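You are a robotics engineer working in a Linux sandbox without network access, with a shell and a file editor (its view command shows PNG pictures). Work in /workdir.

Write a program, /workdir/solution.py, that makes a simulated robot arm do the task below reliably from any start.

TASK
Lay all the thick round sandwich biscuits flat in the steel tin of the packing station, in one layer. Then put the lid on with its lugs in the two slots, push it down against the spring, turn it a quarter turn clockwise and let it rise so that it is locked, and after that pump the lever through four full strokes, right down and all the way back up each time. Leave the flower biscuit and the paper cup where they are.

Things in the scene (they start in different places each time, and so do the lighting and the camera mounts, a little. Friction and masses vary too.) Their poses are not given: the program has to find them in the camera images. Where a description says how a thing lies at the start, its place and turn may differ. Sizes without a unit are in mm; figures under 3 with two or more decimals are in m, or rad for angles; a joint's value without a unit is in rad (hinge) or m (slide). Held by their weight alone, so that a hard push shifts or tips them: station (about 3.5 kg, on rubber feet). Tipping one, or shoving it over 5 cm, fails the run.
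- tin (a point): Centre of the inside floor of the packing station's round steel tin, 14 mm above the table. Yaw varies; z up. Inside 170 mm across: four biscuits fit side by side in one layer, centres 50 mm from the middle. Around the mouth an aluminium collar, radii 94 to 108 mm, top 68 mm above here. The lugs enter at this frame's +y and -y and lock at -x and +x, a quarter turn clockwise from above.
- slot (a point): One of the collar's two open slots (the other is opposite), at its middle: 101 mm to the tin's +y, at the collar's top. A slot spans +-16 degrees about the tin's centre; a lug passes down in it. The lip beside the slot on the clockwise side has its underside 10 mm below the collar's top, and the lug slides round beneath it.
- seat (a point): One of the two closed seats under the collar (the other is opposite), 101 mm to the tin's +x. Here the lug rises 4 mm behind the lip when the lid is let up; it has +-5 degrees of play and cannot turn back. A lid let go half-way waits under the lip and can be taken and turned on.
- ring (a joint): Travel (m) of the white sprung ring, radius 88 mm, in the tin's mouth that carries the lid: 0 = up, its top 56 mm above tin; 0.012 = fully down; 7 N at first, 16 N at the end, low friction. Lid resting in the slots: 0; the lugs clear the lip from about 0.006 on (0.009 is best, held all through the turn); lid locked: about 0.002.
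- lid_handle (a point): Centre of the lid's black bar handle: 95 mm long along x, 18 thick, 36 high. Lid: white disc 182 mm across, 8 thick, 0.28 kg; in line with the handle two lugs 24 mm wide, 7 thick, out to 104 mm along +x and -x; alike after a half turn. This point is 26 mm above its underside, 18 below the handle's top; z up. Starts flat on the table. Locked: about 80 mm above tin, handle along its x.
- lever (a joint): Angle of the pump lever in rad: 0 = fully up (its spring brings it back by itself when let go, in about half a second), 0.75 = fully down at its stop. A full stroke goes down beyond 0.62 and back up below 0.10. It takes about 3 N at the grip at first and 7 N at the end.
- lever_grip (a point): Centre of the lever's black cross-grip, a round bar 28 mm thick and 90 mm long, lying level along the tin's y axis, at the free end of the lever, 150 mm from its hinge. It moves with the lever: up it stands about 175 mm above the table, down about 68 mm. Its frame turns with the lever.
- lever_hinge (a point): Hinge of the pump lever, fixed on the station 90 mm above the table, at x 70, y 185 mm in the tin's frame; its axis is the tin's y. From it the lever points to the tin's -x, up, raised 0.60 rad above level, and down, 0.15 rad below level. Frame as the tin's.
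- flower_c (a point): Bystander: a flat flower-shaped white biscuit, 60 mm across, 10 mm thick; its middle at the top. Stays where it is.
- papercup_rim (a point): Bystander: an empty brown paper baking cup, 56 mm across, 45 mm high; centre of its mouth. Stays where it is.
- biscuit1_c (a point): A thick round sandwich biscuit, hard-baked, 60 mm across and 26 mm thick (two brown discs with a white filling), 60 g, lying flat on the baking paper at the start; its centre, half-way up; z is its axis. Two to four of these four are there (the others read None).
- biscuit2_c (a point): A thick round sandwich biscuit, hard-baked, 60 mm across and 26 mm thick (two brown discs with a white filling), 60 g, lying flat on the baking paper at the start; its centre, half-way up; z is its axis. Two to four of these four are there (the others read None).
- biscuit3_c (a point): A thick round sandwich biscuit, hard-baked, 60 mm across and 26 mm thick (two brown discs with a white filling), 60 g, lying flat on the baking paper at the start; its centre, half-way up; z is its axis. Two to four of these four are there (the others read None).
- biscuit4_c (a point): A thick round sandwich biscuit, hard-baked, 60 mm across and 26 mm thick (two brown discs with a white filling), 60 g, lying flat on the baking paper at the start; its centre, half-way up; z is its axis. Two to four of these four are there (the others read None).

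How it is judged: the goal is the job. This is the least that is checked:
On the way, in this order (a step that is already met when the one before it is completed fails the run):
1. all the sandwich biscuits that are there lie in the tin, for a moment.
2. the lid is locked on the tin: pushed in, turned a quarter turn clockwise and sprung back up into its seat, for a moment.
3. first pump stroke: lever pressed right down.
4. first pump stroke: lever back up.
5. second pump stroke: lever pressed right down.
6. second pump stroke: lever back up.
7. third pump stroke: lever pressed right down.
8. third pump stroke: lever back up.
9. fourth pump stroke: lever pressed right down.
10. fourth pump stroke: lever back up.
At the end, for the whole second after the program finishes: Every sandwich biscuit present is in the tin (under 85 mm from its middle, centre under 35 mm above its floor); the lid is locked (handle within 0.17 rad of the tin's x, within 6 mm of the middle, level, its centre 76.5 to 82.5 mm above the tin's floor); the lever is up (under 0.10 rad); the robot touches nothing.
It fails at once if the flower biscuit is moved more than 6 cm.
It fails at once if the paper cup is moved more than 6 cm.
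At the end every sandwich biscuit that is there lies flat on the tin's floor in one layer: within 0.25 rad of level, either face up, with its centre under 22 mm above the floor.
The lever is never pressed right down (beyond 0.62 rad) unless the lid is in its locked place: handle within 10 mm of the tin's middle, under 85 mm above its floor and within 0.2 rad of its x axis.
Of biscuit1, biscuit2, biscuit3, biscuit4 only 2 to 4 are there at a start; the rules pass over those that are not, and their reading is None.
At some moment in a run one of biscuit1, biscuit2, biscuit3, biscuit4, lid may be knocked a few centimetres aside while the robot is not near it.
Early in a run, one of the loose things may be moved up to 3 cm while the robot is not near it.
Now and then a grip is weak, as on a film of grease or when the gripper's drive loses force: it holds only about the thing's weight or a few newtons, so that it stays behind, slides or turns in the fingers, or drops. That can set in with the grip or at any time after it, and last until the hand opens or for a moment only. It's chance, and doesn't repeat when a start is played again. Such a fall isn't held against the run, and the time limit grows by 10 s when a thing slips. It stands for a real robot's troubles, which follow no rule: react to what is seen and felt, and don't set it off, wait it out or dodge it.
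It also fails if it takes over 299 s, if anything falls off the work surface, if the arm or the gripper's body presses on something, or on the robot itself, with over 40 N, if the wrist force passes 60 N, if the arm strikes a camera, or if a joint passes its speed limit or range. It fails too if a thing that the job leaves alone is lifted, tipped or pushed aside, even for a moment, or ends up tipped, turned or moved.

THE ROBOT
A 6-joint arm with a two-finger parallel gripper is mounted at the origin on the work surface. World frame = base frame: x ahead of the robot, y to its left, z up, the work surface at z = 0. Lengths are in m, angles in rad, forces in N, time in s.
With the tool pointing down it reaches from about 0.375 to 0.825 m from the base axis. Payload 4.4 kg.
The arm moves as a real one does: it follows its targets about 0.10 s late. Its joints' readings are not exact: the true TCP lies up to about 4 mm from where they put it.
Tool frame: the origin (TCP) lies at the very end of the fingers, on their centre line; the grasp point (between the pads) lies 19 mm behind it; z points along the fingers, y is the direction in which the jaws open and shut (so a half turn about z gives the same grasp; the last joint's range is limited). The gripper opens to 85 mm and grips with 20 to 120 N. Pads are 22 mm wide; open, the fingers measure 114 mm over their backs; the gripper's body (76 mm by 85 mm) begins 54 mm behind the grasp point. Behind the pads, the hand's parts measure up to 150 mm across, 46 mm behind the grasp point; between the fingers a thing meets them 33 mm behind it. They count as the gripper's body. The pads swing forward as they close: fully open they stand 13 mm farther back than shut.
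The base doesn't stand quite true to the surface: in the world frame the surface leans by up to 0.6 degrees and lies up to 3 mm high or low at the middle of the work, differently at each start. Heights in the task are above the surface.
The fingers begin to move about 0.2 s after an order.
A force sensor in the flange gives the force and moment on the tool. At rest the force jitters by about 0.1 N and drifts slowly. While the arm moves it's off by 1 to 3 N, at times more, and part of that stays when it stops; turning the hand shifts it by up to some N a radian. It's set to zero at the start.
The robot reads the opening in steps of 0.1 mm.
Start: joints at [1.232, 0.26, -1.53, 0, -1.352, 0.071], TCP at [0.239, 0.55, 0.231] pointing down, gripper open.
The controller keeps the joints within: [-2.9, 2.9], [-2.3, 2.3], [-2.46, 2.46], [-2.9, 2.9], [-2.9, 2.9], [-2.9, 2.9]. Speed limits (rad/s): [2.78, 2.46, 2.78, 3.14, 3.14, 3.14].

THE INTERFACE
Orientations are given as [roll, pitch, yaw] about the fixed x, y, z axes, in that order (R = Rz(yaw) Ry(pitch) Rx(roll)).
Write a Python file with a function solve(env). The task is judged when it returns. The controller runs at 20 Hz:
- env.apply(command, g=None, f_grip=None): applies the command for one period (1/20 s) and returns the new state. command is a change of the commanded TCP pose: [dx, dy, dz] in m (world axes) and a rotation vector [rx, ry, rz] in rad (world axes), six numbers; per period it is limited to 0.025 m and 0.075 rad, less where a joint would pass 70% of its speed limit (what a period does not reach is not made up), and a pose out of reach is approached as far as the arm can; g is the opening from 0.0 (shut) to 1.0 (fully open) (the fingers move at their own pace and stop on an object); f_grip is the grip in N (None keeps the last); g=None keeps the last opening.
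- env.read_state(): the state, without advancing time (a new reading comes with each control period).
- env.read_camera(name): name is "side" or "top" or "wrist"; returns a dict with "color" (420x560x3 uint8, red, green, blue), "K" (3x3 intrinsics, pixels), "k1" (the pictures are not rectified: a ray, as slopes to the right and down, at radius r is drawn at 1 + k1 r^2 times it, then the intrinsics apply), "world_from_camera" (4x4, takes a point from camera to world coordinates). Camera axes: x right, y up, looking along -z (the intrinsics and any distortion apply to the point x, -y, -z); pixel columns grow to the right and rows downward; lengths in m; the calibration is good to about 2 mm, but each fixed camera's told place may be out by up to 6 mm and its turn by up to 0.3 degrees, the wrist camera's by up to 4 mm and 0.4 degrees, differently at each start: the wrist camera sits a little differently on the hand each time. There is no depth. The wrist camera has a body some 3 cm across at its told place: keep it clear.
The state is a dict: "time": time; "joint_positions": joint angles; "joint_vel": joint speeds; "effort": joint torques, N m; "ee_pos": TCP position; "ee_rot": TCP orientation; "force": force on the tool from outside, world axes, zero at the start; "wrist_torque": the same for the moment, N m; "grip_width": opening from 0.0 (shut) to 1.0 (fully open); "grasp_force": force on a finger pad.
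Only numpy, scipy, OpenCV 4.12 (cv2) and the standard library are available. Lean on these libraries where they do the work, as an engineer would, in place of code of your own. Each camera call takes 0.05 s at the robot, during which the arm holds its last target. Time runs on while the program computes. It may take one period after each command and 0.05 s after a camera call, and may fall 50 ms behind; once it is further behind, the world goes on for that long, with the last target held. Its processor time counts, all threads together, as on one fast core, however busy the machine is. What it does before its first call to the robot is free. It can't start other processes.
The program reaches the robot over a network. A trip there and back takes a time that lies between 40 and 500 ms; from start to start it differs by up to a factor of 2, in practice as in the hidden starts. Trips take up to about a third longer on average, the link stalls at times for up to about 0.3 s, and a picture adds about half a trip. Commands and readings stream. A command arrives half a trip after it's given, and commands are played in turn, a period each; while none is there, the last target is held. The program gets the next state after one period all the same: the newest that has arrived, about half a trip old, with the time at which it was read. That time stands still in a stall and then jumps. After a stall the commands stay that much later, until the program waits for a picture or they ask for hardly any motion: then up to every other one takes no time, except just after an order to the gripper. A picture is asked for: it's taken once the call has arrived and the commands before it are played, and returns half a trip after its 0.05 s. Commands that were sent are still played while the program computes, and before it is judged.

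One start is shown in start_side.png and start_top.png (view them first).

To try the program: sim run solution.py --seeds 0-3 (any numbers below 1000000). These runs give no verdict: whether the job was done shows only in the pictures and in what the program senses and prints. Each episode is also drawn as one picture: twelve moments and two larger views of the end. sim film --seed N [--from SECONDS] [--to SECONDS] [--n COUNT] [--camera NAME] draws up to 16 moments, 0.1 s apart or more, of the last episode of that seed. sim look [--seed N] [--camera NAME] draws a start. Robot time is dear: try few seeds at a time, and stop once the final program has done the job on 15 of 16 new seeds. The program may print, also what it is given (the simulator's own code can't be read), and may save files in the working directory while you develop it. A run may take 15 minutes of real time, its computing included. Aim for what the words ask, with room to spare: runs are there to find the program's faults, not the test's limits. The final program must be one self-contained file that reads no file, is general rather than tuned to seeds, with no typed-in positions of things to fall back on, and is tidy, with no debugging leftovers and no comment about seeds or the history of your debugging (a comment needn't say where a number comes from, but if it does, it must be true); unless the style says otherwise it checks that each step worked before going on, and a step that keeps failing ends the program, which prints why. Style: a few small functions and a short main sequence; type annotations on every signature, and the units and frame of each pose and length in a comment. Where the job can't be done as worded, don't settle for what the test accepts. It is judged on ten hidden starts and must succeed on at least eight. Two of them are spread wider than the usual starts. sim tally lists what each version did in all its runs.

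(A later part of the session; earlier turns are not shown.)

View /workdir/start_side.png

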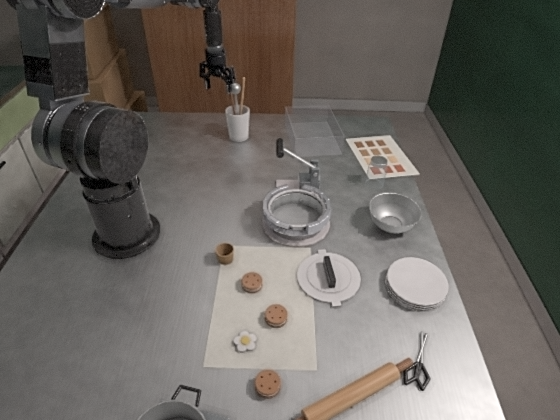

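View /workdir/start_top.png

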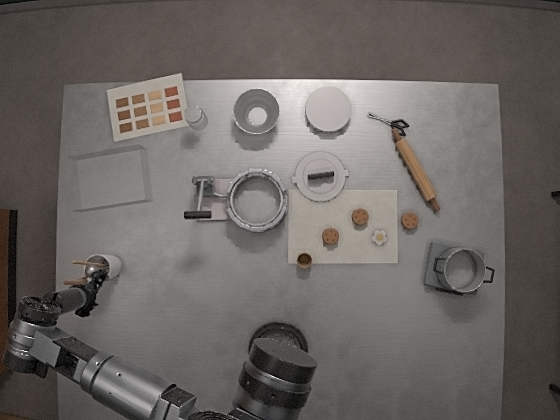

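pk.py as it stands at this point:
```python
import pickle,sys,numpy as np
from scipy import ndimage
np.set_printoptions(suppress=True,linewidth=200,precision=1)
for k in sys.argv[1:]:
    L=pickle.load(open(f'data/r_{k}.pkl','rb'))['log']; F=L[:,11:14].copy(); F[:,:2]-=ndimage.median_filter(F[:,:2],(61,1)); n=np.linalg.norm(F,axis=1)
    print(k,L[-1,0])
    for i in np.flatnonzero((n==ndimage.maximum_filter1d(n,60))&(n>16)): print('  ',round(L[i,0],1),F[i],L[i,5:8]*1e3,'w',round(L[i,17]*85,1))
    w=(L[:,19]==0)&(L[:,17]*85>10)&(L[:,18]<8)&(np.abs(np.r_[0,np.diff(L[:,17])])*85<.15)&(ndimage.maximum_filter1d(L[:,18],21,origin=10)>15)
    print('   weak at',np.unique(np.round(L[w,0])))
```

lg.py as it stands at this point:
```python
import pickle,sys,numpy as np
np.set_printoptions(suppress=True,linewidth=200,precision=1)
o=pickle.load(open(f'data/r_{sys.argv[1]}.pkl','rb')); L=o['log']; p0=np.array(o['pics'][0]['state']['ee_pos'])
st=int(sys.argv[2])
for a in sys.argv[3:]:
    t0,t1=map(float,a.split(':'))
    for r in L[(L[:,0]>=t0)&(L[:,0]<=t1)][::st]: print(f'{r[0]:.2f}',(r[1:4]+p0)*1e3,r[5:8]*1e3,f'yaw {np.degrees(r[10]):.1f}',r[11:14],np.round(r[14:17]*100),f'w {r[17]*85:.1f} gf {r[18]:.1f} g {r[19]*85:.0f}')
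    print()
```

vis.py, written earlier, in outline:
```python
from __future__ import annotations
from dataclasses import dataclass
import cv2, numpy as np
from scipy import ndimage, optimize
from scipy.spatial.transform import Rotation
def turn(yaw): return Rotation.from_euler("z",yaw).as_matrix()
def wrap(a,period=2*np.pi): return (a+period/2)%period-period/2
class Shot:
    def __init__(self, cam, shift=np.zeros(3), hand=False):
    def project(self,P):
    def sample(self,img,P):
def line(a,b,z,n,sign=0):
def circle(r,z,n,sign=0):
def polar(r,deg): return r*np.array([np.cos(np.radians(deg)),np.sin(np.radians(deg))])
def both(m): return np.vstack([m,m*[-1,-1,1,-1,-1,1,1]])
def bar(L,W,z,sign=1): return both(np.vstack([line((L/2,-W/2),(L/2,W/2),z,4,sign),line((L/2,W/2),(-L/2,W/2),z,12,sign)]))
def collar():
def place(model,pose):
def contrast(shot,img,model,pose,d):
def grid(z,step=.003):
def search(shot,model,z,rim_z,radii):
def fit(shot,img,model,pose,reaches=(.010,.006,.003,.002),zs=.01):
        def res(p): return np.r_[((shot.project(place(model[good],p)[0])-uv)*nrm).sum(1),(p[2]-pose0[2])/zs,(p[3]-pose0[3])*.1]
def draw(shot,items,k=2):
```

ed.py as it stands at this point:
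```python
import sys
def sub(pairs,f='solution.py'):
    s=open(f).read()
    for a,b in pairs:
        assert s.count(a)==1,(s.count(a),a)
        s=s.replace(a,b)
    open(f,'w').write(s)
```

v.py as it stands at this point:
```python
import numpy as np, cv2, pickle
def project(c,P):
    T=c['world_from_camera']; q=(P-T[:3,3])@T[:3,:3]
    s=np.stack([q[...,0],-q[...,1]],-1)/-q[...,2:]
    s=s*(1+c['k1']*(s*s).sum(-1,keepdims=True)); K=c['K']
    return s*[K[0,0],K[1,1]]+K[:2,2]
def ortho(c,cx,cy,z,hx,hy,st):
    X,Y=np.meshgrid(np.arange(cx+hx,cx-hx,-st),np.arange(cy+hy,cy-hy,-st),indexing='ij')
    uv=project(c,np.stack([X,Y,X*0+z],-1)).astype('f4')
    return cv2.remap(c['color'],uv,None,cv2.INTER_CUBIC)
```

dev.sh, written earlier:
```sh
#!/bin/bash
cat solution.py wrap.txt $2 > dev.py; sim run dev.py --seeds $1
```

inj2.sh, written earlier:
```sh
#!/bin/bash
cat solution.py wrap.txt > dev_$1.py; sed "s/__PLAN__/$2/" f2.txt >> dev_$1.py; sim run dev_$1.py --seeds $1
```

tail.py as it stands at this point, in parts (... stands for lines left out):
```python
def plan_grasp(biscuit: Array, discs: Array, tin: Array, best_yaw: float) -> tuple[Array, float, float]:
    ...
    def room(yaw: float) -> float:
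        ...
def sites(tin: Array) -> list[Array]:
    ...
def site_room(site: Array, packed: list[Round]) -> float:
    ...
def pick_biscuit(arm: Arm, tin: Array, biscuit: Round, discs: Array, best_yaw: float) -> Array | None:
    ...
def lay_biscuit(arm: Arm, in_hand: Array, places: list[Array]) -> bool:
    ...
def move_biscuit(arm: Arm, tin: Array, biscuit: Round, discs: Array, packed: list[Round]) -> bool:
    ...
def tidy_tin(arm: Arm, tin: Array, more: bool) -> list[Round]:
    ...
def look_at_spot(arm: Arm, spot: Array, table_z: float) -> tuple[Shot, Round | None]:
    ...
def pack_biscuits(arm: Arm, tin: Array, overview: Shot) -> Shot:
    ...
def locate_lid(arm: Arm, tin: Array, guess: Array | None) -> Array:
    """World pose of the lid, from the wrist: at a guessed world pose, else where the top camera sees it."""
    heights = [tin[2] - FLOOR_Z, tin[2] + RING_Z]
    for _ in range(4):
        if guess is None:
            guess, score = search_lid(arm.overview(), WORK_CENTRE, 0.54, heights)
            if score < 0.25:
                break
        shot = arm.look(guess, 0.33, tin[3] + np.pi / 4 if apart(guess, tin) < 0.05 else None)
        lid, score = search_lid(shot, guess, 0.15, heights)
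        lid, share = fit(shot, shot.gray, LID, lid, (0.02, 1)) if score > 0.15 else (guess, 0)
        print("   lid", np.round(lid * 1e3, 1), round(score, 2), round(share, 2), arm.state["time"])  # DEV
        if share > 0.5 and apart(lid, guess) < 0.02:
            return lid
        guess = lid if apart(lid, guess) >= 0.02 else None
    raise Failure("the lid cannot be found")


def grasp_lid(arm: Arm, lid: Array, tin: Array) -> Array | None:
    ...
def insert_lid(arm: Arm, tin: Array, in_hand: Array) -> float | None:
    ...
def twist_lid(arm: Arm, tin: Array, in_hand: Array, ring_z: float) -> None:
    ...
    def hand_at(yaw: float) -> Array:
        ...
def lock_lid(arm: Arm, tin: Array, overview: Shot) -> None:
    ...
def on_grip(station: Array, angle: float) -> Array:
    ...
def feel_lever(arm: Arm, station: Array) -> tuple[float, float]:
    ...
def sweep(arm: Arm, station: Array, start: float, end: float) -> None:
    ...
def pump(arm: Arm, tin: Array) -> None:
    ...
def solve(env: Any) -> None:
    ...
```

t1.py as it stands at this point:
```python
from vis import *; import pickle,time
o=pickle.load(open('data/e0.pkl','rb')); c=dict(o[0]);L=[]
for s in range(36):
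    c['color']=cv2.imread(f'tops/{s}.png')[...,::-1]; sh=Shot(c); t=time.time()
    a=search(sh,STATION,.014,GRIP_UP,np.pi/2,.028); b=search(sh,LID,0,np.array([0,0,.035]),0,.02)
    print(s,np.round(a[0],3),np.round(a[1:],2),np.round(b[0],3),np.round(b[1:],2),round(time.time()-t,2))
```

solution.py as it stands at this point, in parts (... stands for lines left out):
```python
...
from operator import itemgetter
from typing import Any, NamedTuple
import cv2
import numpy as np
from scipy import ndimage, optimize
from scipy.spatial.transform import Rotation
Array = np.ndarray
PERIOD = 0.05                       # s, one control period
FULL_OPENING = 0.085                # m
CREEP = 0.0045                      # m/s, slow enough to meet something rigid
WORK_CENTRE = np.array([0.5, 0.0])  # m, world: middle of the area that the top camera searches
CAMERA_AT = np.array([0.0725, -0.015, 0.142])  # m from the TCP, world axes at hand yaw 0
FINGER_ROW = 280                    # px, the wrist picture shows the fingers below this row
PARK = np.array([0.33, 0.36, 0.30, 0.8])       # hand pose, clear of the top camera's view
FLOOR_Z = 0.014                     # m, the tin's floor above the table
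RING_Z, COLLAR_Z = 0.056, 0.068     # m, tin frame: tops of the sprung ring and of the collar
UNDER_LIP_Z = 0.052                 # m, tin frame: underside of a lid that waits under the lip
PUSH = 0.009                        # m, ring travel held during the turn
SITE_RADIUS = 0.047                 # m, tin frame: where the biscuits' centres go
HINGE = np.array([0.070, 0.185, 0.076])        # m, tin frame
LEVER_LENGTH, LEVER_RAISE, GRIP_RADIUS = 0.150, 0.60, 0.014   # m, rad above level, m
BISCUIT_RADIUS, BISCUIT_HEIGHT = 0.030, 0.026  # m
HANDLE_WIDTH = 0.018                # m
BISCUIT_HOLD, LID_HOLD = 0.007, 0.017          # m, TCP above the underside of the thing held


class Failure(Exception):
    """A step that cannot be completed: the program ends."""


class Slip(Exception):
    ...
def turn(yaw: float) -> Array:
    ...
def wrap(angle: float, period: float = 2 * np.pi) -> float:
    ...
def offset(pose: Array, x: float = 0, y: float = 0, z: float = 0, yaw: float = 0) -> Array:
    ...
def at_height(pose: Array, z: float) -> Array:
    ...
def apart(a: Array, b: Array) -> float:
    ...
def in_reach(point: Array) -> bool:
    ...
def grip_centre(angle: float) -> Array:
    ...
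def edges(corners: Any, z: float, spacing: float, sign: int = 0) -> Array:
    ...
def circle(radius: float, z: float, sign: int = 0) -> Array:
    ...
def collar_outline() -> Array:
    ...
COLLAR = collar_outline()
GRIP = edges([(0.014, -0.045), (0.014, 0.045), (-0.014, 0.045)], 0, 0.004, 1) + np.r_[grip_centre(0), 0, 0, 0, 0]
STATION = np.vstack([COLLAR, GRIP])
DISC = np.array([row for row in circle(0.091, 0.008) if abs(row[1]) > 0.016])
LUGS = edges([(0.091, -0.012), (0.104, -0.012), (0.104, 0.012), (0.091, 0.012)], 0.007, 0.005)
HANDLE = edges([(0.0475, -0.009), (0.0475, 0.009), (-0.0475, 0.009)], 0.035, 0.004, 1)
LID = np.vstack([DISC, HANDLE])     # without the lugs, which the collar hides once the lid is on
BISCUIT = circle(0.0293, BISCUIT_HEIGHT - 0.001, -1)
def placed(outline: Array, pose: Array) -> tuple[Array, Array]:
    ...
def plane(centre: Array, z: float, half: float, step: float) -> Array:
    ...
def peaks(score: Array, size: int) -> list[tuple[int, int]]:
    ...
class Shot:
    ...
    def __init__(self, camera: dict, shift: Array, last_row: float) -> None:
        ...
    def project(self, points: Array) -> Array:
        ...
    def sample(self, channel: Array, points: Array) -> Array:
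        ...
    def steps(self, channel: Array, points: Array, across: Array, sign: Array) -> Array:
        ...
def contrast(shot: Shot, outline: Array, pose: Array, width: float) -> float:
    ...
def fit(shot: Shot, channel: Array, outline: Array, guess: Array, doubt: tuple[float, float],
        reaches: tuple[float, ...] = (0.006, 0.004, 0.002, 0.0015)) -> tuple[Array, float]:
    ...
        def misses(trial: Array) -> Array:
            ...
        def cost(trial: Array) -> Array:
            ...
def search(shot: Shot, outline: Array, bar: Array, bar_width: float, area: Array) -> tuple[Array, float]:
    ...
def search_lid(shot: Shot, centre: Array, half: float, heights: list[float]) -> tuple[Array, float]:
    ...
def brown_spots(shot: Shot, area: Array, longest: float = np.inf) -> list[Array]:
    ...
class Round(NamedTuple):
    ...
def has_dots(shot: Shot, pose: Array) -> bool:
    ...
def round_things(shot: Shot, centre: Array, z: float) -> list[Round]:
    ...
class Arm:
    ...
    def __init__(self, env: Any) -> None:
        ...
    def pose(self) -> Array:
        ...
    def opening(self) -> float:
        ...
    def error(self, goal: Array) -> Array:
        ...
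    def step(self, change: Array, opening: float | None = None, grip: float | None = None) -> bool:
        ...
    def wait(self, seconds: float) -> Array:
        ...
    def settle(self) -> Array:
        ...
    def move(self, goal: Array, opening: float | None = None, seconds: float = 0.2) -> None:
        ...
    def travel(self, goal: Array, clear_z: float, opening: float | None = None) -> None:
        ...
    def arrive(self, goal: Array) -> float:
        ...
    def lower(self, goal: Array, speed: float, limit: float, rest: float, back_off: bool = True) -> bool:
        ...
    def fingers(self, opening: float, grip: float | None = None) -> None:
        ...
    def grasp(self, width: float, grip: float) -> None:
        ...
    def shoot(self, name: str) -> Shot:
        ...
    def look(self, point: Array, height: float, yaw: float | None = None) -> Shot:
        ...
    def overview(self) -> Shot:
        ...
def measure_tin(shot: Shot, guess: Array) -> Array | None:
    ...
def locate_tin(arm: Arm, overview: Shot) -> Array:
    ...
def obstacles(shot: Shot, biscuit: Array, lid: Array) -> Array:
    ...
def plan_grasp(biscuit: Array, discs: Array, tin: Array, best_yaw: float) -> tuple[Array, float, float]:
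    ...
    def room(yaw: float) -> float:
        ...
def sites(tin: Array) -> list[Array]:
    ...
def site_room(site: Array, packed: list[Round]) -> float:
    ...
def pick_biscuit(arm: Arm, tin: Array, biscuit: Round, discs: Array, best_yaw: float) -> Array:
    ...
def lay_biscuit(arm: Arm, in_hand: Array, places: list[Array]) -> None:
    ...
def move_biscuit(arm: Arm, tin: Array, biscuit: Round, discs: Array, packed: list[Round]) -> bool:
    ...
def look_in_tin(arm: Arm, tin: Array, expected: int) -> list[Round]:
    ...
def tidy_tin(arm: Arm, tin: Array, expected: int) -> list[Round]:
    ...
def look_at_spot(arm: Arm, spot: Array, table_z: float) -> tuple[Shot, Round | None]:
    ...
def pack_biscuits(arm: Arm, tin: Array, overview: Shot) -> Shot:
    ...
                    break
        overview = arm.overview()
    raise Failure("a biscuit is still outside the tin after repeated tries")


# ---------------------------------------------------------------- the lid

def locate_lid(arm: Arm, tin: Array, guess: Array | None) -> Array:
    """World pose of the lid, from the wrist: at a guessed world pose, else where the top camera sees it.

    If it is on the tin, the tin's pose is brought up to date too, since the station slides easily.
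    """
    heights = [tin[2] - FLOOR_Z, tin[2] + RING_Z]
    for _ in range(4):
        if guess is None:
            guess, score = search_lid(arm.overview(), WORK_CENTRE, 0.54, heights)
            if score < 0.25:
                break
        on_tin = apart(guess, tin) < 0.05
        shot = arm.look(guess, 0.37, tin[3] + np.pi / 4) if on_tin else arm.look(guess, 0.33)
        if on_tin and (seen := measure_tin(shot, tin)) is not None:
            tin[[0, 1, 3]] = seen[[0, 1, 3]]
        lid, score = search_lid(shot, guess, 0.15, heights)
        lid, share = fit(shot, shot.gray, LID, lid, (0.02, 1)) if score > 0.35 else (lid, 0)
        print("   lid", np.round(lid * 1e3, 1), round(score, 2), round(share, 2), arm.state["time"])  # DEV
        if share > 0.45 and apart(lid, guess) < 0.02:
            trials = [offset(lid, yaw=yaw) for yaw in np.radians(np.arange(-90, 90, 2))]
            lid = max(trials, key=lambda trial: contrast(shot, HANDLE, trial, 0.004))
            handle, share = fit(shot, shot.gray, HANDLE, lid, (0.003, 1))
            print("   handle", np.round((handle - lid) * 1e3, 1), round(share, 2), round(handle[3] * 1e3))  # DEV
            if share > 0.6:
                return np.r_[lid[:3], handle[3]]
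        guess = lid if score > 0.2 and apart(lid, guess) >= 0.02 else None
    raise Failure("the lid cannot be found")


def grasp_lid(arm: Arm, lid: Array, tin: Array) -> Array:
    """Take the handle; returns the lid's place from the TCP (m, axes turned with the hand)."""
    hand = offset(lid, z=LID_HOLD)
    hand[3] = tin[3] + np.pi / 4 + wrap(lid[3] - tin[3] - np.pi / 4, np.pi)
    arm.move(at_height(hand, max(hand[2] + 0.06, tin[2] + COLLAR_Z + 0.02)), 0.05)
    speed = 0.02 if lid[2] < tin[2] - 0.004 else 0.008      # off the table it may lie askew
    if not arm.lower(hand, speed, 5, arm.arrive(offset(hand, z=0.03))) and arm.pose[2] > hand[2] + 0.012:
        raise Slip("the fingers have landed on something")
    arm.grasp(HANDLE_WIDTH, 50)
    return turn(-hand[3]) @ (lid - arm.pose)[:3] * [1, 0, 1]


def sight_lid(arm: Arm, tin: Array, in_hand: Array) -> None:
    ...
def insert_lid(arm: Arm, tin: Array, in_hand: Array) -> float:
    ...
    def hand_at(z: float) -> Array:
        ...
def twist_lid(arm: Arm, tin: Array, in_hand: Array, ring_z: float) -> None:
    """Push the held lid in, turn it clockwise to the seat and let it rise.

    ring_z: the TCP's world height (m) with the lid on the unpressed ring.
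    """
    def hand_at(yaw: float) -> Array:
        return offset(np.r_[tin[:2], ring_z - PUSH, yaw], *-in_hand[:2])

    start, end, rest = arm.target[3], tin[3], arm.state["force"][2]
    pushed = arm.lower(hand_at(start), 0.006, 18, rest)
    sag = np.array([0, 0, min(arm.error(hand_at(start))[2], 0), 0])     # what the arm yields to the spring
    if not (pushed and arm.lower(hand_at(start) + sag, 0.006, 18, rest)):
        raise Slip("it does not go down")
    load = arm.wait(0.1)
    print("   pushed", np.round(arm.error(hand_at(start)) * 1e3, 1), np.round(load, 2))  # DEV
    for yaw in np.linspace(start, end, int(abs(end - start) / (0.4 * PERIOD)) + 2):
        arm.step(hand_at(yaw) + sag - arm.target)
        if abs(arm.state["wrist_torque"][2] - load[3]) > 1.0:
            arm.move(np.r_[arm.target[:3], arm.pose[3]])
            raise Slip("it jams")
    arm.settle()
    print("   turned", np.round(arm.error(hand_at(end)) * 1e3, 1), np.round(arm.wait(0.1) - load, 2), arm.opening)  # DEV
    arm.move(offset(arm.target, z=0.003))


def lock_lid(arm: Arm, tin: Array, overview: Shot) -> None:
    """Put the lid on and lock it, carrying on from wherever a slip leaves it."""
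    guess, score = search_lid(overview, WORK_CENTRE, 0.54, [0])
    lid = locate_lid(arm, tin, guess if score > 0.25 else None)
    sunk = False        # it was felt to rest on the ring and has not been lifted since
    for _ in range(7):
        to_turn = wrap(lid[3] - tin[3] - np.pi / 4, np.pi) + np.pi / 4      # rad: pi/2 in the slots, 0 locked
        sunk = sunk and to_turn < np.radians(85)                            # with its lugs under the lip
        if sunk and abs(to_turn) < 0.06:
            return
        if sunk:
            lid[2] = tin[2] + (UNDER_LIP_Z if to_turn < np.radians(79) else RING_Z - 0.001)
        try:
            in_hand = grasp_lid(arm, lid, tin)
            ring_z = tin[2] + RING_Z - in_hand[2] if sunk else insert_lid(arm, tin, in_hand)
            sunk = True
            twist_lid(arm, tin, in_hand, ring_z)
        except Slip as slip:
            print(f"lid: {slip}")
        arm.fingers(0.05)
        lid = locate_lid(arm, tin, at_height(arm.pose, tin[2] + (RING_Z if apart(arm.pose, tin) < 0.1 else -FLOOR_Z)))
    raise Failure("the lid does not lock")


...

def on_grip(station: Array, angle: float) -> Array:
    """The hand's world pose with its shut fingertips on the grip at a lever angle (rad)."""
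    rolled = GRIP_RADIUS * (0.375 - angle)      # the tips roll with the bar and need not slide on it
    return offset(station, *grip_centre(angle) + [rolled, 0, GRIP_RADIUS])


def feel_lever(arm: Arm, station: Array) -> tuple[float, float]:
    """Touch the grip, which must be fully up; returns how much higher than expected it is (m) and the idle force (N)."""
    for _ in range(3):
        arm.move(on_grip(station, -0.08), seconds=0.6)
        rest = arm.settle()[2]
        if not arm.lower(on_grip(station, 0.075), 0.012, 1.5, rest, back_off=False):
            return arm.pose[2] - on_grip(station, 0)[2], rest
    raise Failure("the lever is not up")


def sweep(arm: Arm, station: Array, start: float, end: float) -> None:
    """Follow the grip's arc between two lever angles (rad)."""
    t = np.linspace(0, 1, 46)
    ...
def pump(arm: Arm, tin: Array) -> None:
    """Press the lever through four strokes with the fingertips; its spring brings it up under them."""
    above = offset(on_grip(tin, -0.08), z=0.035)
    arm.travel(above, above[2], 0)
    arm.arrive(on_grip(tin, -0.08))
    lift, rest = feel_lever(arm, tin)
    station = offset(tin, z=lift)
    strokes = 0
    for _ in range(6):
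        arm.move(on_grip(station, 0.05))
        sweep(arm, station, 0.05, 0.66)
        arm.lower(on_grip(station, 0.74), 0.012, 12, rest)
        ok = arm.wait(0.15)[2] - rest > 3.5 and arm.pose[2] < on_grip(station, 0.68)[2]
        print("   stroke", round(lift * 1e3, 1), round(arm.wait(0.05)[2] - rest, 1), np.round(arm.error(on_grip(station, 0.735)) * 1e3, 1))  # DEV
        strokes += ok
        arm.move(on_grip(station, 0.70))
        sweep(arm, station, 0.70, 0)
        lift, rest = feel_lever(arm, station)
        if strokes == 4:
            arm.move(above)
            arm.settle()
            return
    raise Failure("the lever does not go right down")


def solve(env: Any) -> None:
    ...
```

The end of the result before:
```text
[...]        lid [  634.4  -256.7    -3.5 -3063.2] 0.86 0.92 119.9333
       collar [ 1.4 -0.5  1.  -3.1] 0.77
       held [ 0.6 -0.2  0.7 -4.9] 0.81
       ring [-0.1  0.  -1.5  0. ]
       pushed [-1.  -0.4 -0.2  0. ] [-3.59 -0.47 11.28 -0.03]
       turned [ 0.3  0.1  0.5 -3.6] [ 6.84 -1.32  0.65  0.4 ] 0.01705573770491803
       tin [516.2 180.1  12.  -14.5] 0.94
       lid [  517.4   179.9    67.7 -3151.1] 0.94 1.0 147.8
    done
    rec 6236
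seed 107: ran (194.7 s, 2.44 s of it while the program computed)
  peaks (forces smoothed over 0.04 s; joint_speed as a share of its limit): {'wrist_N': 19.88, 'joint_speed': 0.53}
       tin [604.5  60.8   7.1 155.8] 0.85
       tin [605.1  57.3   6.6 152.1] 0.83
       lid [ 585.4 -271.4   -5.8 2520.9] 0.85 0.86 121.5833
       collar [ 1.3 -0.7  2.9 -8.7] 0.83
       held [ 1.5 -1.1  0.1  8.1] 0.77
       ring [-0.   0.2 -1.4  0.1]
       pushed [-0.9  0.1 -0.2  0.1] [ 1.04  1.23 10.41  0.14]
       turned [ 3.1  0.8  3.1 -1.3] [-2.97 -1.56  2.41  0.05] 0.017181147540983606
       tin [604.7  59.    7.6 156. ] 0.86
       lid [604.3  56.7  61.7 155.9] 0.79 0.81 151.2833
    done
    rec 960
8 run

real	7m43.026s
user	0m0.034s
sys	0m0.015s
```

```bash
cd /workdir; grep -A70 "seed 104" b1.txt | grep -E "handle|lid" | head -4; grep -E "handle" b1.txt; grep stroke b1.txt | awk '{print $2,$3}' | paste - - - -; python3 pk.py 960 9089; python3 lg.py 960 6 139:148; python3 - <<'E'
from solution import *; import pickle
from vis import draw
P=pickle.load(open('data/r_7659.pkl','rb'))['pics']; p=P[-1]; sh=Shot(p,np.zeros(3),280); sh.rgb=p['color']
l=fit(sh,sh.gray,LID,np.array([.6304,-.112,-.005,.487]),(.02,1))[0]
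cv2.imwrite('m.png',np.hstack([draw(sh,[(LID,l)],3)[50:850,400:1200],draw(sh,[],3)[50:850,400:1200]]))
E
```

View /workdir/m.png

```text
       lid [ 630.3 -111.9   -5.1  482.9] 0.7 0.77 98.1667
       handle [-0.5  0.9  3.9 -3.5] 0.54 514
       lid [ 630.4 -112.    -5.1  487.3] 0.7 0.76 106.5583
       handle [-0.6  1.1  4.1 -6.9] 0.55 515
       handle [ 0.3 -0.4 -0.6 32. ] 0.98 -597
       handle [ 0.   0.   0.2 -0.1] 1.0 -259
       handle [ -0.4  -0.2  -0.7 -33.4] 1.0 -957
       handle [-0.5 -0.3 -2.4 -0.6] 1.0 -3074
       handle [ 0.  -0.8 -1.3  1.9] 1.0 -527
       handle [ -0.1  -0.2  -2.3 -33.3] 1.0 3037
       handle [-0.1 -0.8 -1.3 -2.9] 1.0 -1104
       handle [-0.2 -0.1 -0.2 35.1] 1.0 -2916
       handle [-0.5  0.9  3.9 -3.5] 0.54 514
       handle [-0.6  1.1  4.1 -6.9] 0.55 515
       handle [-0.6  1.1  3.9 -5.5] 0.54 516
       handle [-0.6  1.1  4.  -9. ] 0.54 514
       handle [ -0.1  -0.7  -1.5 -70.5] 0.98 1825
       handle [ 0.1 -0.3 -1.5 35. ] 1.0 32
       handle [-0.1 -0.6 -0.7 64. ] 1.0 -3069
       handle [ -0.4  -0.5  -1.9 -69.5] 1.0 -3151
       handle [  0.1  -1.   -1.7 -41. ] 0.89 2515
       handle [-0.1 -0.8 -3.4  2.7] 0.98 159
1.7 6.4	0.4 7.5	0.2 7.4	0.3 7.3
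0.3 6.7	0.2 6.9	0.1 7.0	-0.0 7.1
6.7 6.7	0.4 7.6	4.6 7.6	0.7 7.6
0.9 6.5	0.6 7.2	0.6 7.1	0.3 7.3
1.5 6.7	0.3 7.1	0.5 7.3	0.5 6.7
1.9 6.5	0.2 7.2	0.3 7.0	0.3 7.0
3.9 6.7	0.2 6.8	0.4 7.3	0.4 7.5
960 193.2583
   20.5 [-0.3  0.2 20.6] [498.9 -97.6   0.4] w 59.1
   44.6 [ 0.3  3.5 16.8] [ 414.8 -132.3    0.5] w 59.1
   68.7 [-0.4 -0.4 19.4] [ 381.3 -225.     0.8] w 59.1
   93.4 [ 0.   0.2 16.1] [ 441.5 -289.     0. ] w 59.1
   129.3 [-5.6  2.8 35.4] [ 585.6 -270.9   11.8] w 17.3
   172.1 [-10.6   5.   11.5] [525.7 235.5 184.2] w -0.0
   190.2 [-11.8   5.   11.8] [525.5 235.3 184. ] w -0.0
   weak at []
9089 211.6583
   23.8 [-1.5  0.2 18.4] [ 441.2 -101.7   -0.5] w 59.1
   45.4 [-1.1  0.  16.3] [588.4 110.2  16. ] w 58.9
   69.7 [-0.7  0.5 18.5] [ 409.6 -189.5    0.8] w 59.1
   96.9 [-0.4  0.7 19. ] [ 402.8 -321.7    1.4] w 59.1
   120.9 [-0.1  1.2 17. ] [ 463.5 -387.8    3. ] w 58.9
   149.2 [ 3.4  2.2 18.1] [ 601.6 -173.6   14.2] w 17.2
   181.2 [-12.7   7.5  12.8] [535.4 275.  183.9] w -0.0
   190.1 [-14.4   8.   14.9] [533.4 275.  181.6] w -0.0
   199.5 [-15.9   6.   16.1] [534.9 274.9 183.9] w -0.0
   208.5 [-12.7   7.   12.8] [535.5 274.8 183.9] w -0.0
   weak at []
139.03 [604.6  59.4  86.4] [604.8  59.2  88. ] yaw 98.8 [ 1.5  1.6 -2.1] [-4.  2. 12.] w 17.2 gf 48.8 g 0
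139.32 [604.6  59.4  85.5] [604.8  59.2  86.7] yaw 98.8 [ 1.3  1.7 -2. ] [-4.  3. 12.] w 17.2 gf 48.8 g 0
139.62 [604.6  59.4  85.5] [604.7  59.2  86. ] yaw 98.8 [ 1.8  1.7 -1.8] [-3.  1. 12.] w 17.2 gf 48.8 g 0
139.92 [604.6  59.4  84. ] [604.7  59.2  86. ] yaw 98.8 [ 1.7  1.6 -2. ] [-5.  2. 12.] w 17.2 gf 48.8 g 0
140.22 [604.6  59.4  82.2] [605.4  59.3  84.8] yaw 98.8 [ 1.8  1.6 -1.9] [-2.  2. 12.] w 17.2 gf 48.8 g 0
140.52 [604.6  59.4  80.4] [604.4  59.1  82.1] yaw 98.8 [ 1.3  1.7 -0.7] [ 3. 24. 15.] w 17.2 gf 49.0 g 0
140.81 [604.6  59.4  78.6] [605.1  59.2  81.3] yaw 98.8 [-0.1  1.6  5.1] [ 6. 85. 14.] w 17.2 gf 49.7 g 0
141.12 [604.6  59.4  76.8] [605.4  59.3  79.4] yaw 98.8 [2.  1.5 6.7] [ 9. 55. 14.] w 17.2 gf 49.7 g 0
141.42 [604.6  59.4  75. ] [605.4  59.3  77.6] yaw 98.8 [2.2 1.7 7.7] [ 6. 53. 13.] w 17.2 gf 50.1 g 0
141.72 [604.6  59.4  73.3] [605.4  59.3  75.8] yaw 98.8 [2.1 1.6 8.9] [ 3. 62. 13.] w 17.2 gf 50.2 g 0
142.01 [604.6  59.4  72.9] [605.4  59.3  74.2] yaw 98.8 [2.6 1.4 9.7] [-1. 66. 14.] w 17.2 gf 50.3 g 0
142.32 [604.6  59.4  72.6] [605.4  59.3  74. ] yaw 98.8 [ 2.6  1.1 10. ] [-1. 63. 12.] w 17.2 gf 50.4 g 0
142.62 [604.6  59.4  71.8] [605.5  59.3  74. ] yaw 98.8 [1.3 1.3 9.8] [-5. 93. 13.] w 17.2 gf 50.3 g 0
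142.92 [604.6  59.4  71.8] [605.5  59.3  73.1] yaw 98.8 [ 1.2  1.2 10.5] [ -0. 102.  13.] w 17.2 gf 50.3 g 0
143.22 [604.7  59.5  71.8] [605.5  59.3  73.1] yaw 98.8 [ 1.1  1.7 10.4] [  0. 103.  14.] w 17.2 gf 50.3 g 0
143.51 [604.9  59.6  71.8] [605.5  59.3  73.1] yaw 94.3 [ 2.3  1.1 10.4] [-9. 91. 29.] w 17.2 gf 50.4 g 0
143.81 [605.   59.8  71.8] [605.5  59.3  73.1] yaw 87.4 [ 0.7 -0.3 10.8] [-5. 91. 27.] w 17.2 gf 50.4 g 0
144.12 [605.2  59.9  71.8] [605.5  59.3  73.1] yaw 80.4 [ 1.2 -0.4 10.9] [ 2. 91. 24.] w 17.2 gf 50.4 g 0
144.43 [605.4  60.   71.8] [605.2  59.2  72.4] yaw 73.4 [ 0.7 -0.7 11. ] [ 9. 85. 22.] w 17.2 gf 50.4 g 0
144.71 [605.6  60.1  71.8] [605.1  59.2  72.1] yaw 67.4 [ 0.4 -0.3 11.4] [18. 81. 19.] w 17.2 gf 50.6 g 0
145.02 [605.8  60.1  71.8] [605.   59.2  71.9] yaw 62.1 [ 0.2 -0.3 10.8] [21. 74. 21.] w 17.2 gf 50.6 g 0
145.31 [606.   60.2  71.8] [604.9  59.2  71.6] yaw 55.5 [ 0.1  0.1 11.2] [23. 63. 21.] w 17.2 gf 50.7 g 0
145.62 [606.3  60.1  71.8] [604.8  59.2  71.3] yaw 48.5 [-0.1 -0.4 11.5] [24. 47. 21.] w 17.2 gf 50.7 g 0
145.92 [606.5  60.1  71.8] [604.6  59.2  71. ] yaw 41.7 [-0.2  0.5 11.3] [23. 34. 20.] w 17.2 gf 50.8 g 0
146.11 [606.7  60.1  71.8] [604.6  59.1  70.9] yaw 37.3 [-0.4 -0.6 11.2] [22. 27. 21.] w 17.2 gf 50.8 g 0
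146.51 [606.9  60.   71.8] [604.4  59.1  70.5] yaw 30.1 [-0.7 -1.  12.2] [19. 14. 22.] w 17.2 gf 50.8 g 0
146.82 [607.1  59.9  71.8] [604.3  59.1  70.3] yaw 23.3 [-0.8 -0.6 12.2] [13.  4. 20.] w 17.2 gf 50.9 g 0
147.12 [607.2  59.8  71.8] [604.2  59.1  70. ] yaw 16.4 [-1.4 -0.9 12.7] [ 9. -5. 20.] w 17.2 gf 50.9 g 0
147.42 [607.2  59.8  71.8] [604.1  59.1  69.8] yaw 9.9 [-1.6 -0.3 12.7] [  1. -12.  20.] w 17.2 gf 50.9 g 0
147.72 [607.2  59.8  71.8] [604.1  59.   69.8] yaw 8.9 [-2.  -0.4 12.8] [  0. -14.  18.] w 17.2 gf 50.9 g 0
```

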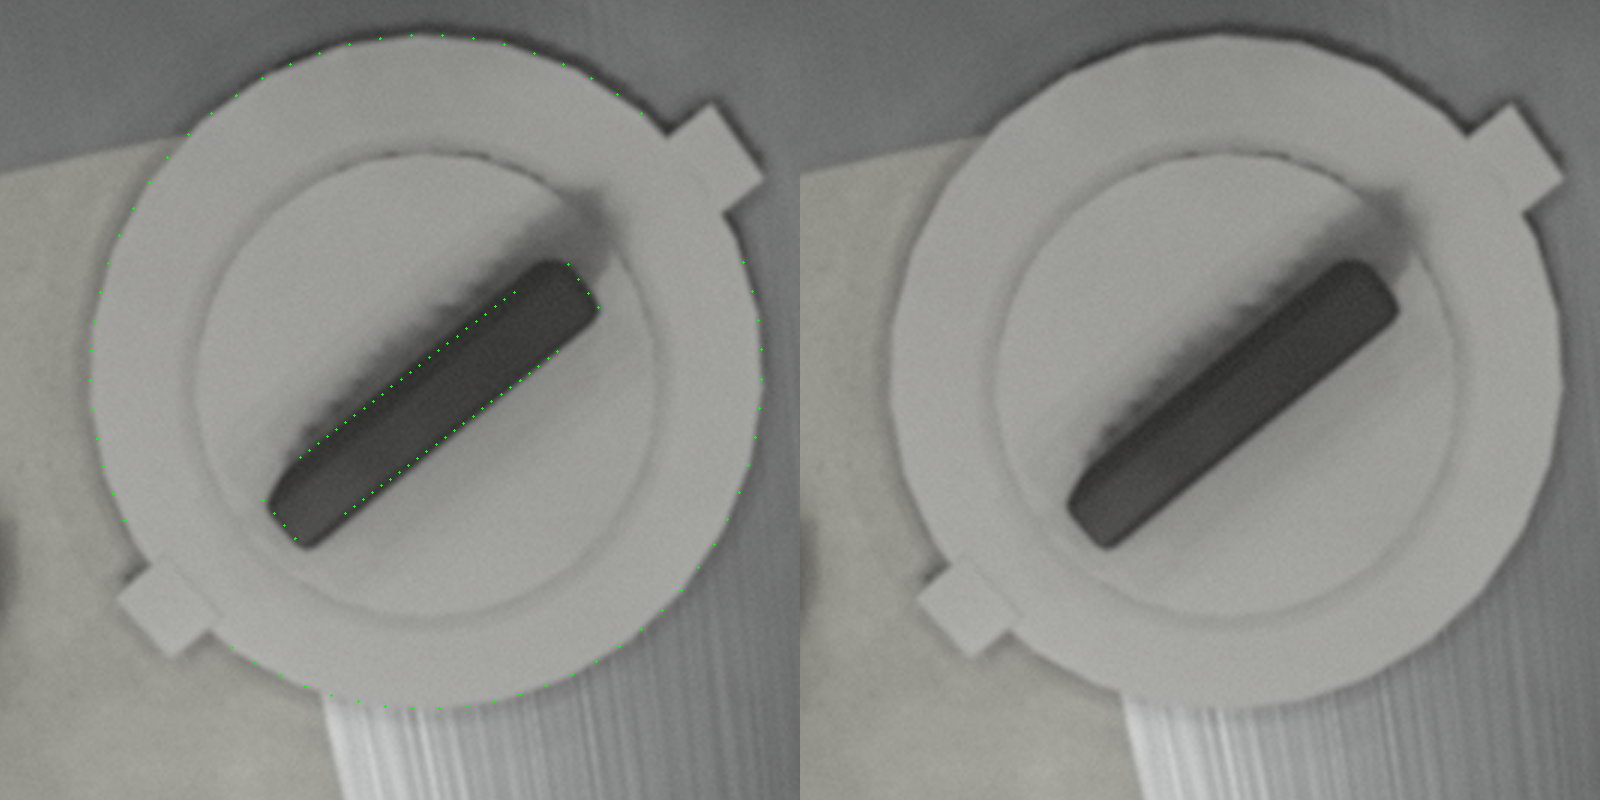

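```bash
cd /workdir; python3 lg.py 960 1 129.0:129.7; python3 - <<'E'
from ed import sub
s=open('solution.py').read()
a=s.index('            trials = [offset(lid, yaw=yaw)'); b=s.index('        guess = lid if score > 0.2')
s=s[:a]+'            return lid\n'+s[b:]
open('solution.py','w').write(s)
sub([('''arm.look(guess, 0.37, tin[3] + np.pi / 4) if on_tin else arm.look(guess, 0.33)''','''arm.look(guess, 0.37 if on_tin else 0.33, tin[3] + left_to_turn(guess, tin))'''),
('''def locate_lid(''','''def left_to_turn(lid: Array, tin: Array) -> float:
    """The handle's angle (rad) from the tin's x, given both world poses: pi/2 in the slots, 0 when locked."""
    return wrap(lid[3] - tin[3] - np.pi / 4, np.pi) + np.pi / 4


def locate_lid('''),
('hand[3] = tin[3] + np.pi / 4 + wrap(lid[3] - tin[3] - np.pi / 4, np.pi)','hand[3] = tin[3] + left_to_turn(lid, tin)'),
('''        to_turn = wrap(lid[3] - tin[3] - np.pi / 4, np.pi) + np.pi / 4      # rad: pi/2 in the slots, 0 locked
        sunk = sunk and to_turn < np.radians(85)                            # with its lugs under the lip
''','''        to_turn = left_to_turn(lid, tin)
        sunk = sunk and to_turn < np.radians(85)        # its lugs are then under the lip
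'''),
('0.007, 0.017  ','0.0085, 0.021'),
('''    for yaw in np.linspace(start, end, int(abs(end - start) / (0.4 * PERIOD)) + 2):
        arm.step(hand_at(yaw) + sag - arm.target)
''','''    for part in np.linspace(0, 1, int(abs(end - start) / (0.4 * PERIOD)) + 2):
        arm.step(hand_at(start + part * (end - start)) + (1 - part / 2) * sag - arm.target)
'''),
('''def feel_lever(arm: Arm, station: Array) -> tuple[float, float]:
    """Touch the grip, which must be fully up; returns how much higher than expected it is (m) and the idle force (N)."""
    for _ in range(3):
        arm.move(on_grip(station, -0.08), seconds=0.6)
        rest = arm.settle()[2]
        if not arm.lower(on_grip(station, 0.075), 0.012, 1.5, rest, back_off=False):
            return arm.pose[2] - on_grip(station, 0)[2], rest
''','''def feel_lever(arm: Arm, station: Array, start: float) -> tuple[float, float]:
    """Come from the lever angle `start` (rad, above the top) and touch the grip, which must be fully up.

    Returns how much higher than expected it is (m) and the idle force z (N).
    """
    for _ in range(3):
        arm.move(on_grip(station, start), seconds=0.6)
        rest = arm.settle()[2]
        arm.lower(on_grip(station, 0.075), 0.012, 1.5, rest, back_off=False)
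        lift = arm.pose[2] - on_grip(station, 0)[2]
        if arm.settle()[2] - rest > 1.2:
            return lift, rest
        print("   no lever", lift)  # DEV
'''),
('offset(on_grip(tin, -0.08), z=0.035)','offset(on_grip(tin, -0.12), z=0.035)'),('arm.arrive(on_grip(tin, -0.08))','arm.arrive(on_grip(tin, -0.12))'),
('feel_lever(arm, tin)','feel_lever(arm, tin, -0.12)'),('feel_lever(arm, station)\n','feel_lever(arm, station, -0.07)\n'),
])
E
cat solution.py | sed -n 1,60p >/dev/null; ./inj2.sh 9 "{1:(30,-85,85),4:(0,20,50)}" > o5.txt & cd /workdir; ./dev.sh 104,108,109 > b2.txt; wait; cat o5.txt; grep -vE "^ +(round|room|grasp|station|handle|spots|lay True|printed)|drawn" b2.txt
```

```text
129.00 [ 585.4 -271.4   11.2] [ 585.6 -270.8   11.8] yaw -35.8 [-3.9  1.   0.1] [-1. -5. -6.] w 50.0 gf 0.0 g 0
129.06 [ 585.4 -271.4   11.2] [ 585.6 -270.8   11.8] yaw -35.8 [-4.3  0.9  0.1] [-1. -5. -6.] w 50.0 gf 0.0 g 0
129.11 [ 585.4 -271.4   11.2] [ 585.6 -270.8   11.8] yaw -35.8 [-4.2  0.7  0.1] [-1. -6. -6.] w 45.3 gf 0.0 g 0
129.15 [ 585.4 -271.4   11.2] [ 585.6 -270.8   11.8] yaw -35.8 [-3.9  0.9  0.2] [-1. -6. -6.] w 39.3 gf 0.0 g 0
129.20 [ 585.4 -271.4   11.2] [ 585.6 -270.8   11.8] yaw -35.8 [-4.1  0.8  0.2] [-1. -6. -6.] w 31.9 gf 0.0 g 0
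129.24 [ 585.4 -271.4   11.2] [ 585.6 -270.8   11.8] yaw -35.8 [-4.1  0.9  0.2] [-1. -4. -5.] w 25.6 gf 0.0 g 0
129.30 [ 585.4 -271.4   11.2] [ 585.6 -270.9   11.8] yaw -35.9 [-9.5  3.8 35.4] [ 26. 102. -20.] w 17.3 gf 46.2 g 0
129.35 [ 585.4 -271.4   11.2] [ 585.7 -270.9   11.9] yaw -35.8 [-3.1  1.2 16.9] [-28.   0.  -8.] w 17.2 gf 50.8 g 0
129.40 [ 585.4 -271.4   11.2] [ 585.7 -270.9   11.9] yaw -35.8 [-2.9  1.2 15.9] [-32.  -3.  -7.] w 17.2 gf 50.8 g 0
129.46 [ 585.4 -271.4   11.2] [ 585.7 -270.9   11.9] yaw -35.8 [-2.8  1.2 15.9] [-32.  -3.  -7.] w 17.2 gf 50.8 g 0
129.50 [ 585.4 -271.4   11.2] [ 585.7 -270.9   11.9] yaw -35.8 [-3.1  1.  15.8] [-31.  -3.  -7.] w 17.2 gf 50.8 g 0
129.50 [ 585.4 -271.4   11.2] [ 585.7 -270.9   11.9] yaw -35.8 [-3.1  1.  15.8] [-31.  -3.  -7.] w 17.2 gf 50.8 g 0
129.50 [ 585.4 -271.4   11.2] [ 585.7 -270.9   11.9] yaw -35.8 [-3.1  1.  15.8] [-31.  -3.  -7.] w 17.2 gf 50.8 g 0
129.65 [ 585.4 -271.4   11.2] [ 585.7 -270.9   11.9] yaw -35.8 [-2.8  1.1 16.3] [-32.  -2.  -7.] w 17.2 gf 50.8 g 0
129.70 [ 585.4 -271.4   11.2] [ 585.7 -270.9   11.9] yaw -35.8 [-3.   1.  15.9] [-32.  -4.  -8.] w 17.2 gf 50.8 g 0

seed 9: ran (163.09 s, 1.18 s of it while the program computed)
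  peaks (forces smoothed over 0.04 s; joint_speed as a share of its limit): {'wrist_N': 28.39, 'joint_speed': 0.56}
  printed:
       station [533.  164.7  13.9 149.4] 0.81
       tin [526.6 164.1   8.5 176.1] 0.89
       tin [523.2 161.1   9.  176.6] 0.85
       spots [[0.485, -0.471, 0.026], [0.527, -0.24, 0.026], [0.446, -0.174, 0.026], [0.458, -0.027, 0.026], [0.404, -0.315, 0.026]] 9.85
       round [449.4 -28.8  -4.2] 1.0 True
       room 25.0 55
       grasp 58.9 [-0.5  0.  -9.2] 20.575
    FAULT 30 -85 85 24.0833
       round [508.1 168.    9.9] 1.0 False
    laying a biscuit in the tin again
       room 25.0 45
       grasp 59.3 [-0.1  0.  -9. ] 32.35
    biscuit: the grip is lost
       round [503.8 167.9  10.5] 1.0 False
    laying a biscuit in the tin again
       room 25.0 20
       grasp 58.9 [-0.2 -0.  -9. ] 41.475
       lay True [-0.2 -0.2 -0.5  0.7] 58.8 51.675
       round [551.6 201.7   9.4] 1.0 False
       round [ 518.6 -242.1   -5. ] 1.0 True
       round [ 435.8 -175.1   -4.4] 1.0 True
       room 25.0 -35
       grasp 59.1 [-0.1 -0.  -9.1] 64.725
       lay True [ 0.2  0.  -0.2  0.9] 58.8 76.1167
       round [551.6 201.8   9.3] 1.0 False
       round [483.9 186.6   8.8] 1.0 True
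       round [ 517.6 -241.4   -3.6] 1.0 True
       room 25.0 -25
       grasp 58.9 [-0.1 -0.  -9.1] 89.6417
    FAULT 0 20 50 94.5417
       round [519.6 181.7  34.9] 0.7 True
       round [519.6 180.9  34.2] 0.52 False
    laying a biscuit in the tin again
       room 25.0 55
       grasp 58.9 [-0.4 -0.  -9. ] 108.15
       lay False [  0.3  -0.3 -23.2  -1.1] 58.8 112.6917
    that place is taken
       lay False [  0.4  -0.2 -24.    0.4] 58.8 118.7417
    that place is taken
       lay True [-0.2  0.2 -0.5  0.1] 58.8 128.7
       round [552.1 201.9   9.4] 1.0 False
       round [562.7 133.5  10.1] 1.0 True
       round [483.9 186.7   8.9] 1.0 True
       round [ 394.6 -315.3    4.7] 1.0 False
       round [ 477.9 -472.8   -2. ] 1.0 True
       round [ 477.5 -472.8   -3.2] 1.0 True
       round [ 563.  -506.4   58.6] 0.25 False
       round [ 400.5 -323.    -5.3] 0.2 False
       room 25.0 55
       grasp 58.8 [-0.5 -0.  -9. ] 143.2667
       lay True [ 0.3 -0.  -0.2  0.9] 58.9 155.9667
       round [497.1 123.7   9.4] 1.0 True
       round [552.1 201.8   9.3] 1.0 False
       round [483.5 186.5   7.9] 1.0 True
       round [562.6 133.3   9.9] 1.0 True
       spots [] 161.7
    skip lid
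    skip pump
    done
    rec 9086
seed 9 drawn, picture: /workdir/pics/film_33_9.png
1 run
seed 104: ran (169.66 s, 2.31 s of it while the program computed)
  peaks (forces smoothed over 0.04 s; joint_speed as a share of its limit): {'wrist_N': 22.37, 'joint_speed': 0.54}
       tin [ 543.6  165.9   10.6 -217.5] 0.97
       tin [ 544.5  167.3   10.9 -217.1] 0.86
       lid [ 630.2 -112.1   -5.   513.2] 0.89 0.96 97.8583
       collar [ 0.  -0.8  1.2 -4.4] 0.77
       held [-0.9  0.1  0.3  0.1] 0.91
       ring [-0.  -0.4 -0.8  0.3]
       pushed [-0.2 -0.5 -0.6  0.4] [-0.68  1.39 10.02 -0.02]
       turned [ 0.3 -1.7  0.1 -6.8] [-0.99 -3.05  0.55  0.25] 0.01693032786885246
       tin [ 543.8  166.4   11.3 -214.4] 0.91
       lid [ 544.   166.    66.6 2934.7] 0.89 0.92 123.875
       stroke 2.1 6.3 [-1.1 -2.  -5.1 -0.2]
       stroke 0.0 7.1 [-1.4 -1.5 -5.1 -0.6]
       stroke -0.1 7.3 [-0.5 -1.5 -3.2 -0.5]
       stroke 0.2 7.3 [ 0.2 -0.7 -0.8 -1. ]
    done
    rec 7659
seed 108: ran (191.12 s, 2.32 s of it while the program computed)
  peaks (forces smoothed over 0.04 s; joint_speed as a share of its limit): {'wrist_N': 22.57, 'joint_speed': 0.55}
       tin [547.8  35.5  10.9 -88. ] 0.84
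       tin [548.8  39.   10.7 -84.5] 0.92
       lid [ 659.1 -230.8   -4.4 1751.5] 0.7 0.91 120.3333
       collar [ 0.3 -1.2  1.3  1.2] 0.85
       held [ 0.5 -0.9  2.   0.6] 0.83
       ring [-0.2 -0.3  0.2  0.7]
       pushed [-0.7 -0.3 -0.2  0.7] [-1.81 -0.06 10.17 -0.  ]
       turned [ 1.7 -1.   1.3 -4.7] [ 2.8  -1.83  1.31  0.25] 0.01705573770491803
       tin [548.   36.7  11.3 -83.9] 0.88
       lid [547.   37.   65.2 -80.4] 0.96 0.97 146.1833
       stroke 4.6 6.4 [-1.4 -1.5 -4.1  0.1]
       stroke 0.7 7.3 [-0.5 -0.8 -1.  -0.5]
       stroke 0.6 7.2 [-0.6 -0.9 -1.7 -0.5]
       stroke 0.2 7.3 [-0.5 -0.8 -1.1 -0.5]
    done
    rec 6730
seed 109: ran (196.1 s, 2.2 s of it while the program computed)
  peaks (forces smoothed over 0.04 s; joint_speed as a share of its limit): {'wrist_N': 32.4, 'joint_speed': 0.62}
       tin [ 426.8  192.2   11.2 -103.1] 0.91
       tin [ 417.3  186.7   10.8 -102.4] 0.8
       lay False [ 0.   0.  -3.5  0.8] 58.4 56.0333
       lay False [-0.1  0.2 -2.9 -0. ] 58.6 106.6167
       lid [ 578.2 -352.4    1.2   35.9] 0.74 0.8 123.375
       collar [ 0.  -0.7  0.5 11.8] 0.83
       held [-0.8 -0.   0.5  0.9] 0.72
       ring [0.  0.1 0.2 0. ]
       pushed [-0.9 -0.4 -0.2 -0.6] [-0.62 -1.33 10.75  0.  ]
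       turned [-0.5 -0.9 -0.2 -6.2] [2.73 3.66 0.16 0.13] 0.01705573770491803
       tin [ 422.   189.4   11.4 -103.7] 0.85
       lid [ 423.3  188.9   65.9 3045.7] 0.57 0.91 150.5833
       stroke -0.2 6.8 [ 0.2 -0.5 -0.4 -0.1]
       stroke 0.3 7.2 [ 0.3 -0.4 -0.3 -0.6]
       stroke 0.3 7.5 [ 0.3 -0.4 -0.3 -0.6]
       stroke 0.3 7.4 [ 0.3 -0.4 -0.3 -0.6]
    done
    rec 2963
3 run
```

```bash
cd /workdir; python3 - <<'E'
from v import *
o=pickle.load(open('data/e0.pkl','rb'))
R=[]
for z in (0.0,.08,.16):
    r=[]
    for c in o[:2]:
        im=ortho(c,.42,-.52,z,.25,.25,.001)[...,::-1].copy()
        for k in range(0,500,100): cv2.line(im,(k+30,0),(k+30,500),(0,255,0)); cv2.line(im,(0,k+70),(500,k+70),(0,255,0))
        cv2.putText(im,f'z={z} grid x=.6..,y=-.3..',(5,20),0,.6,(0,255,255)); r.append(im[:500,:500])
    R.append(np.vstack(r))
cv2.imwrite('m.png',np.hstack(R))
E
```

View /workdir/m.png

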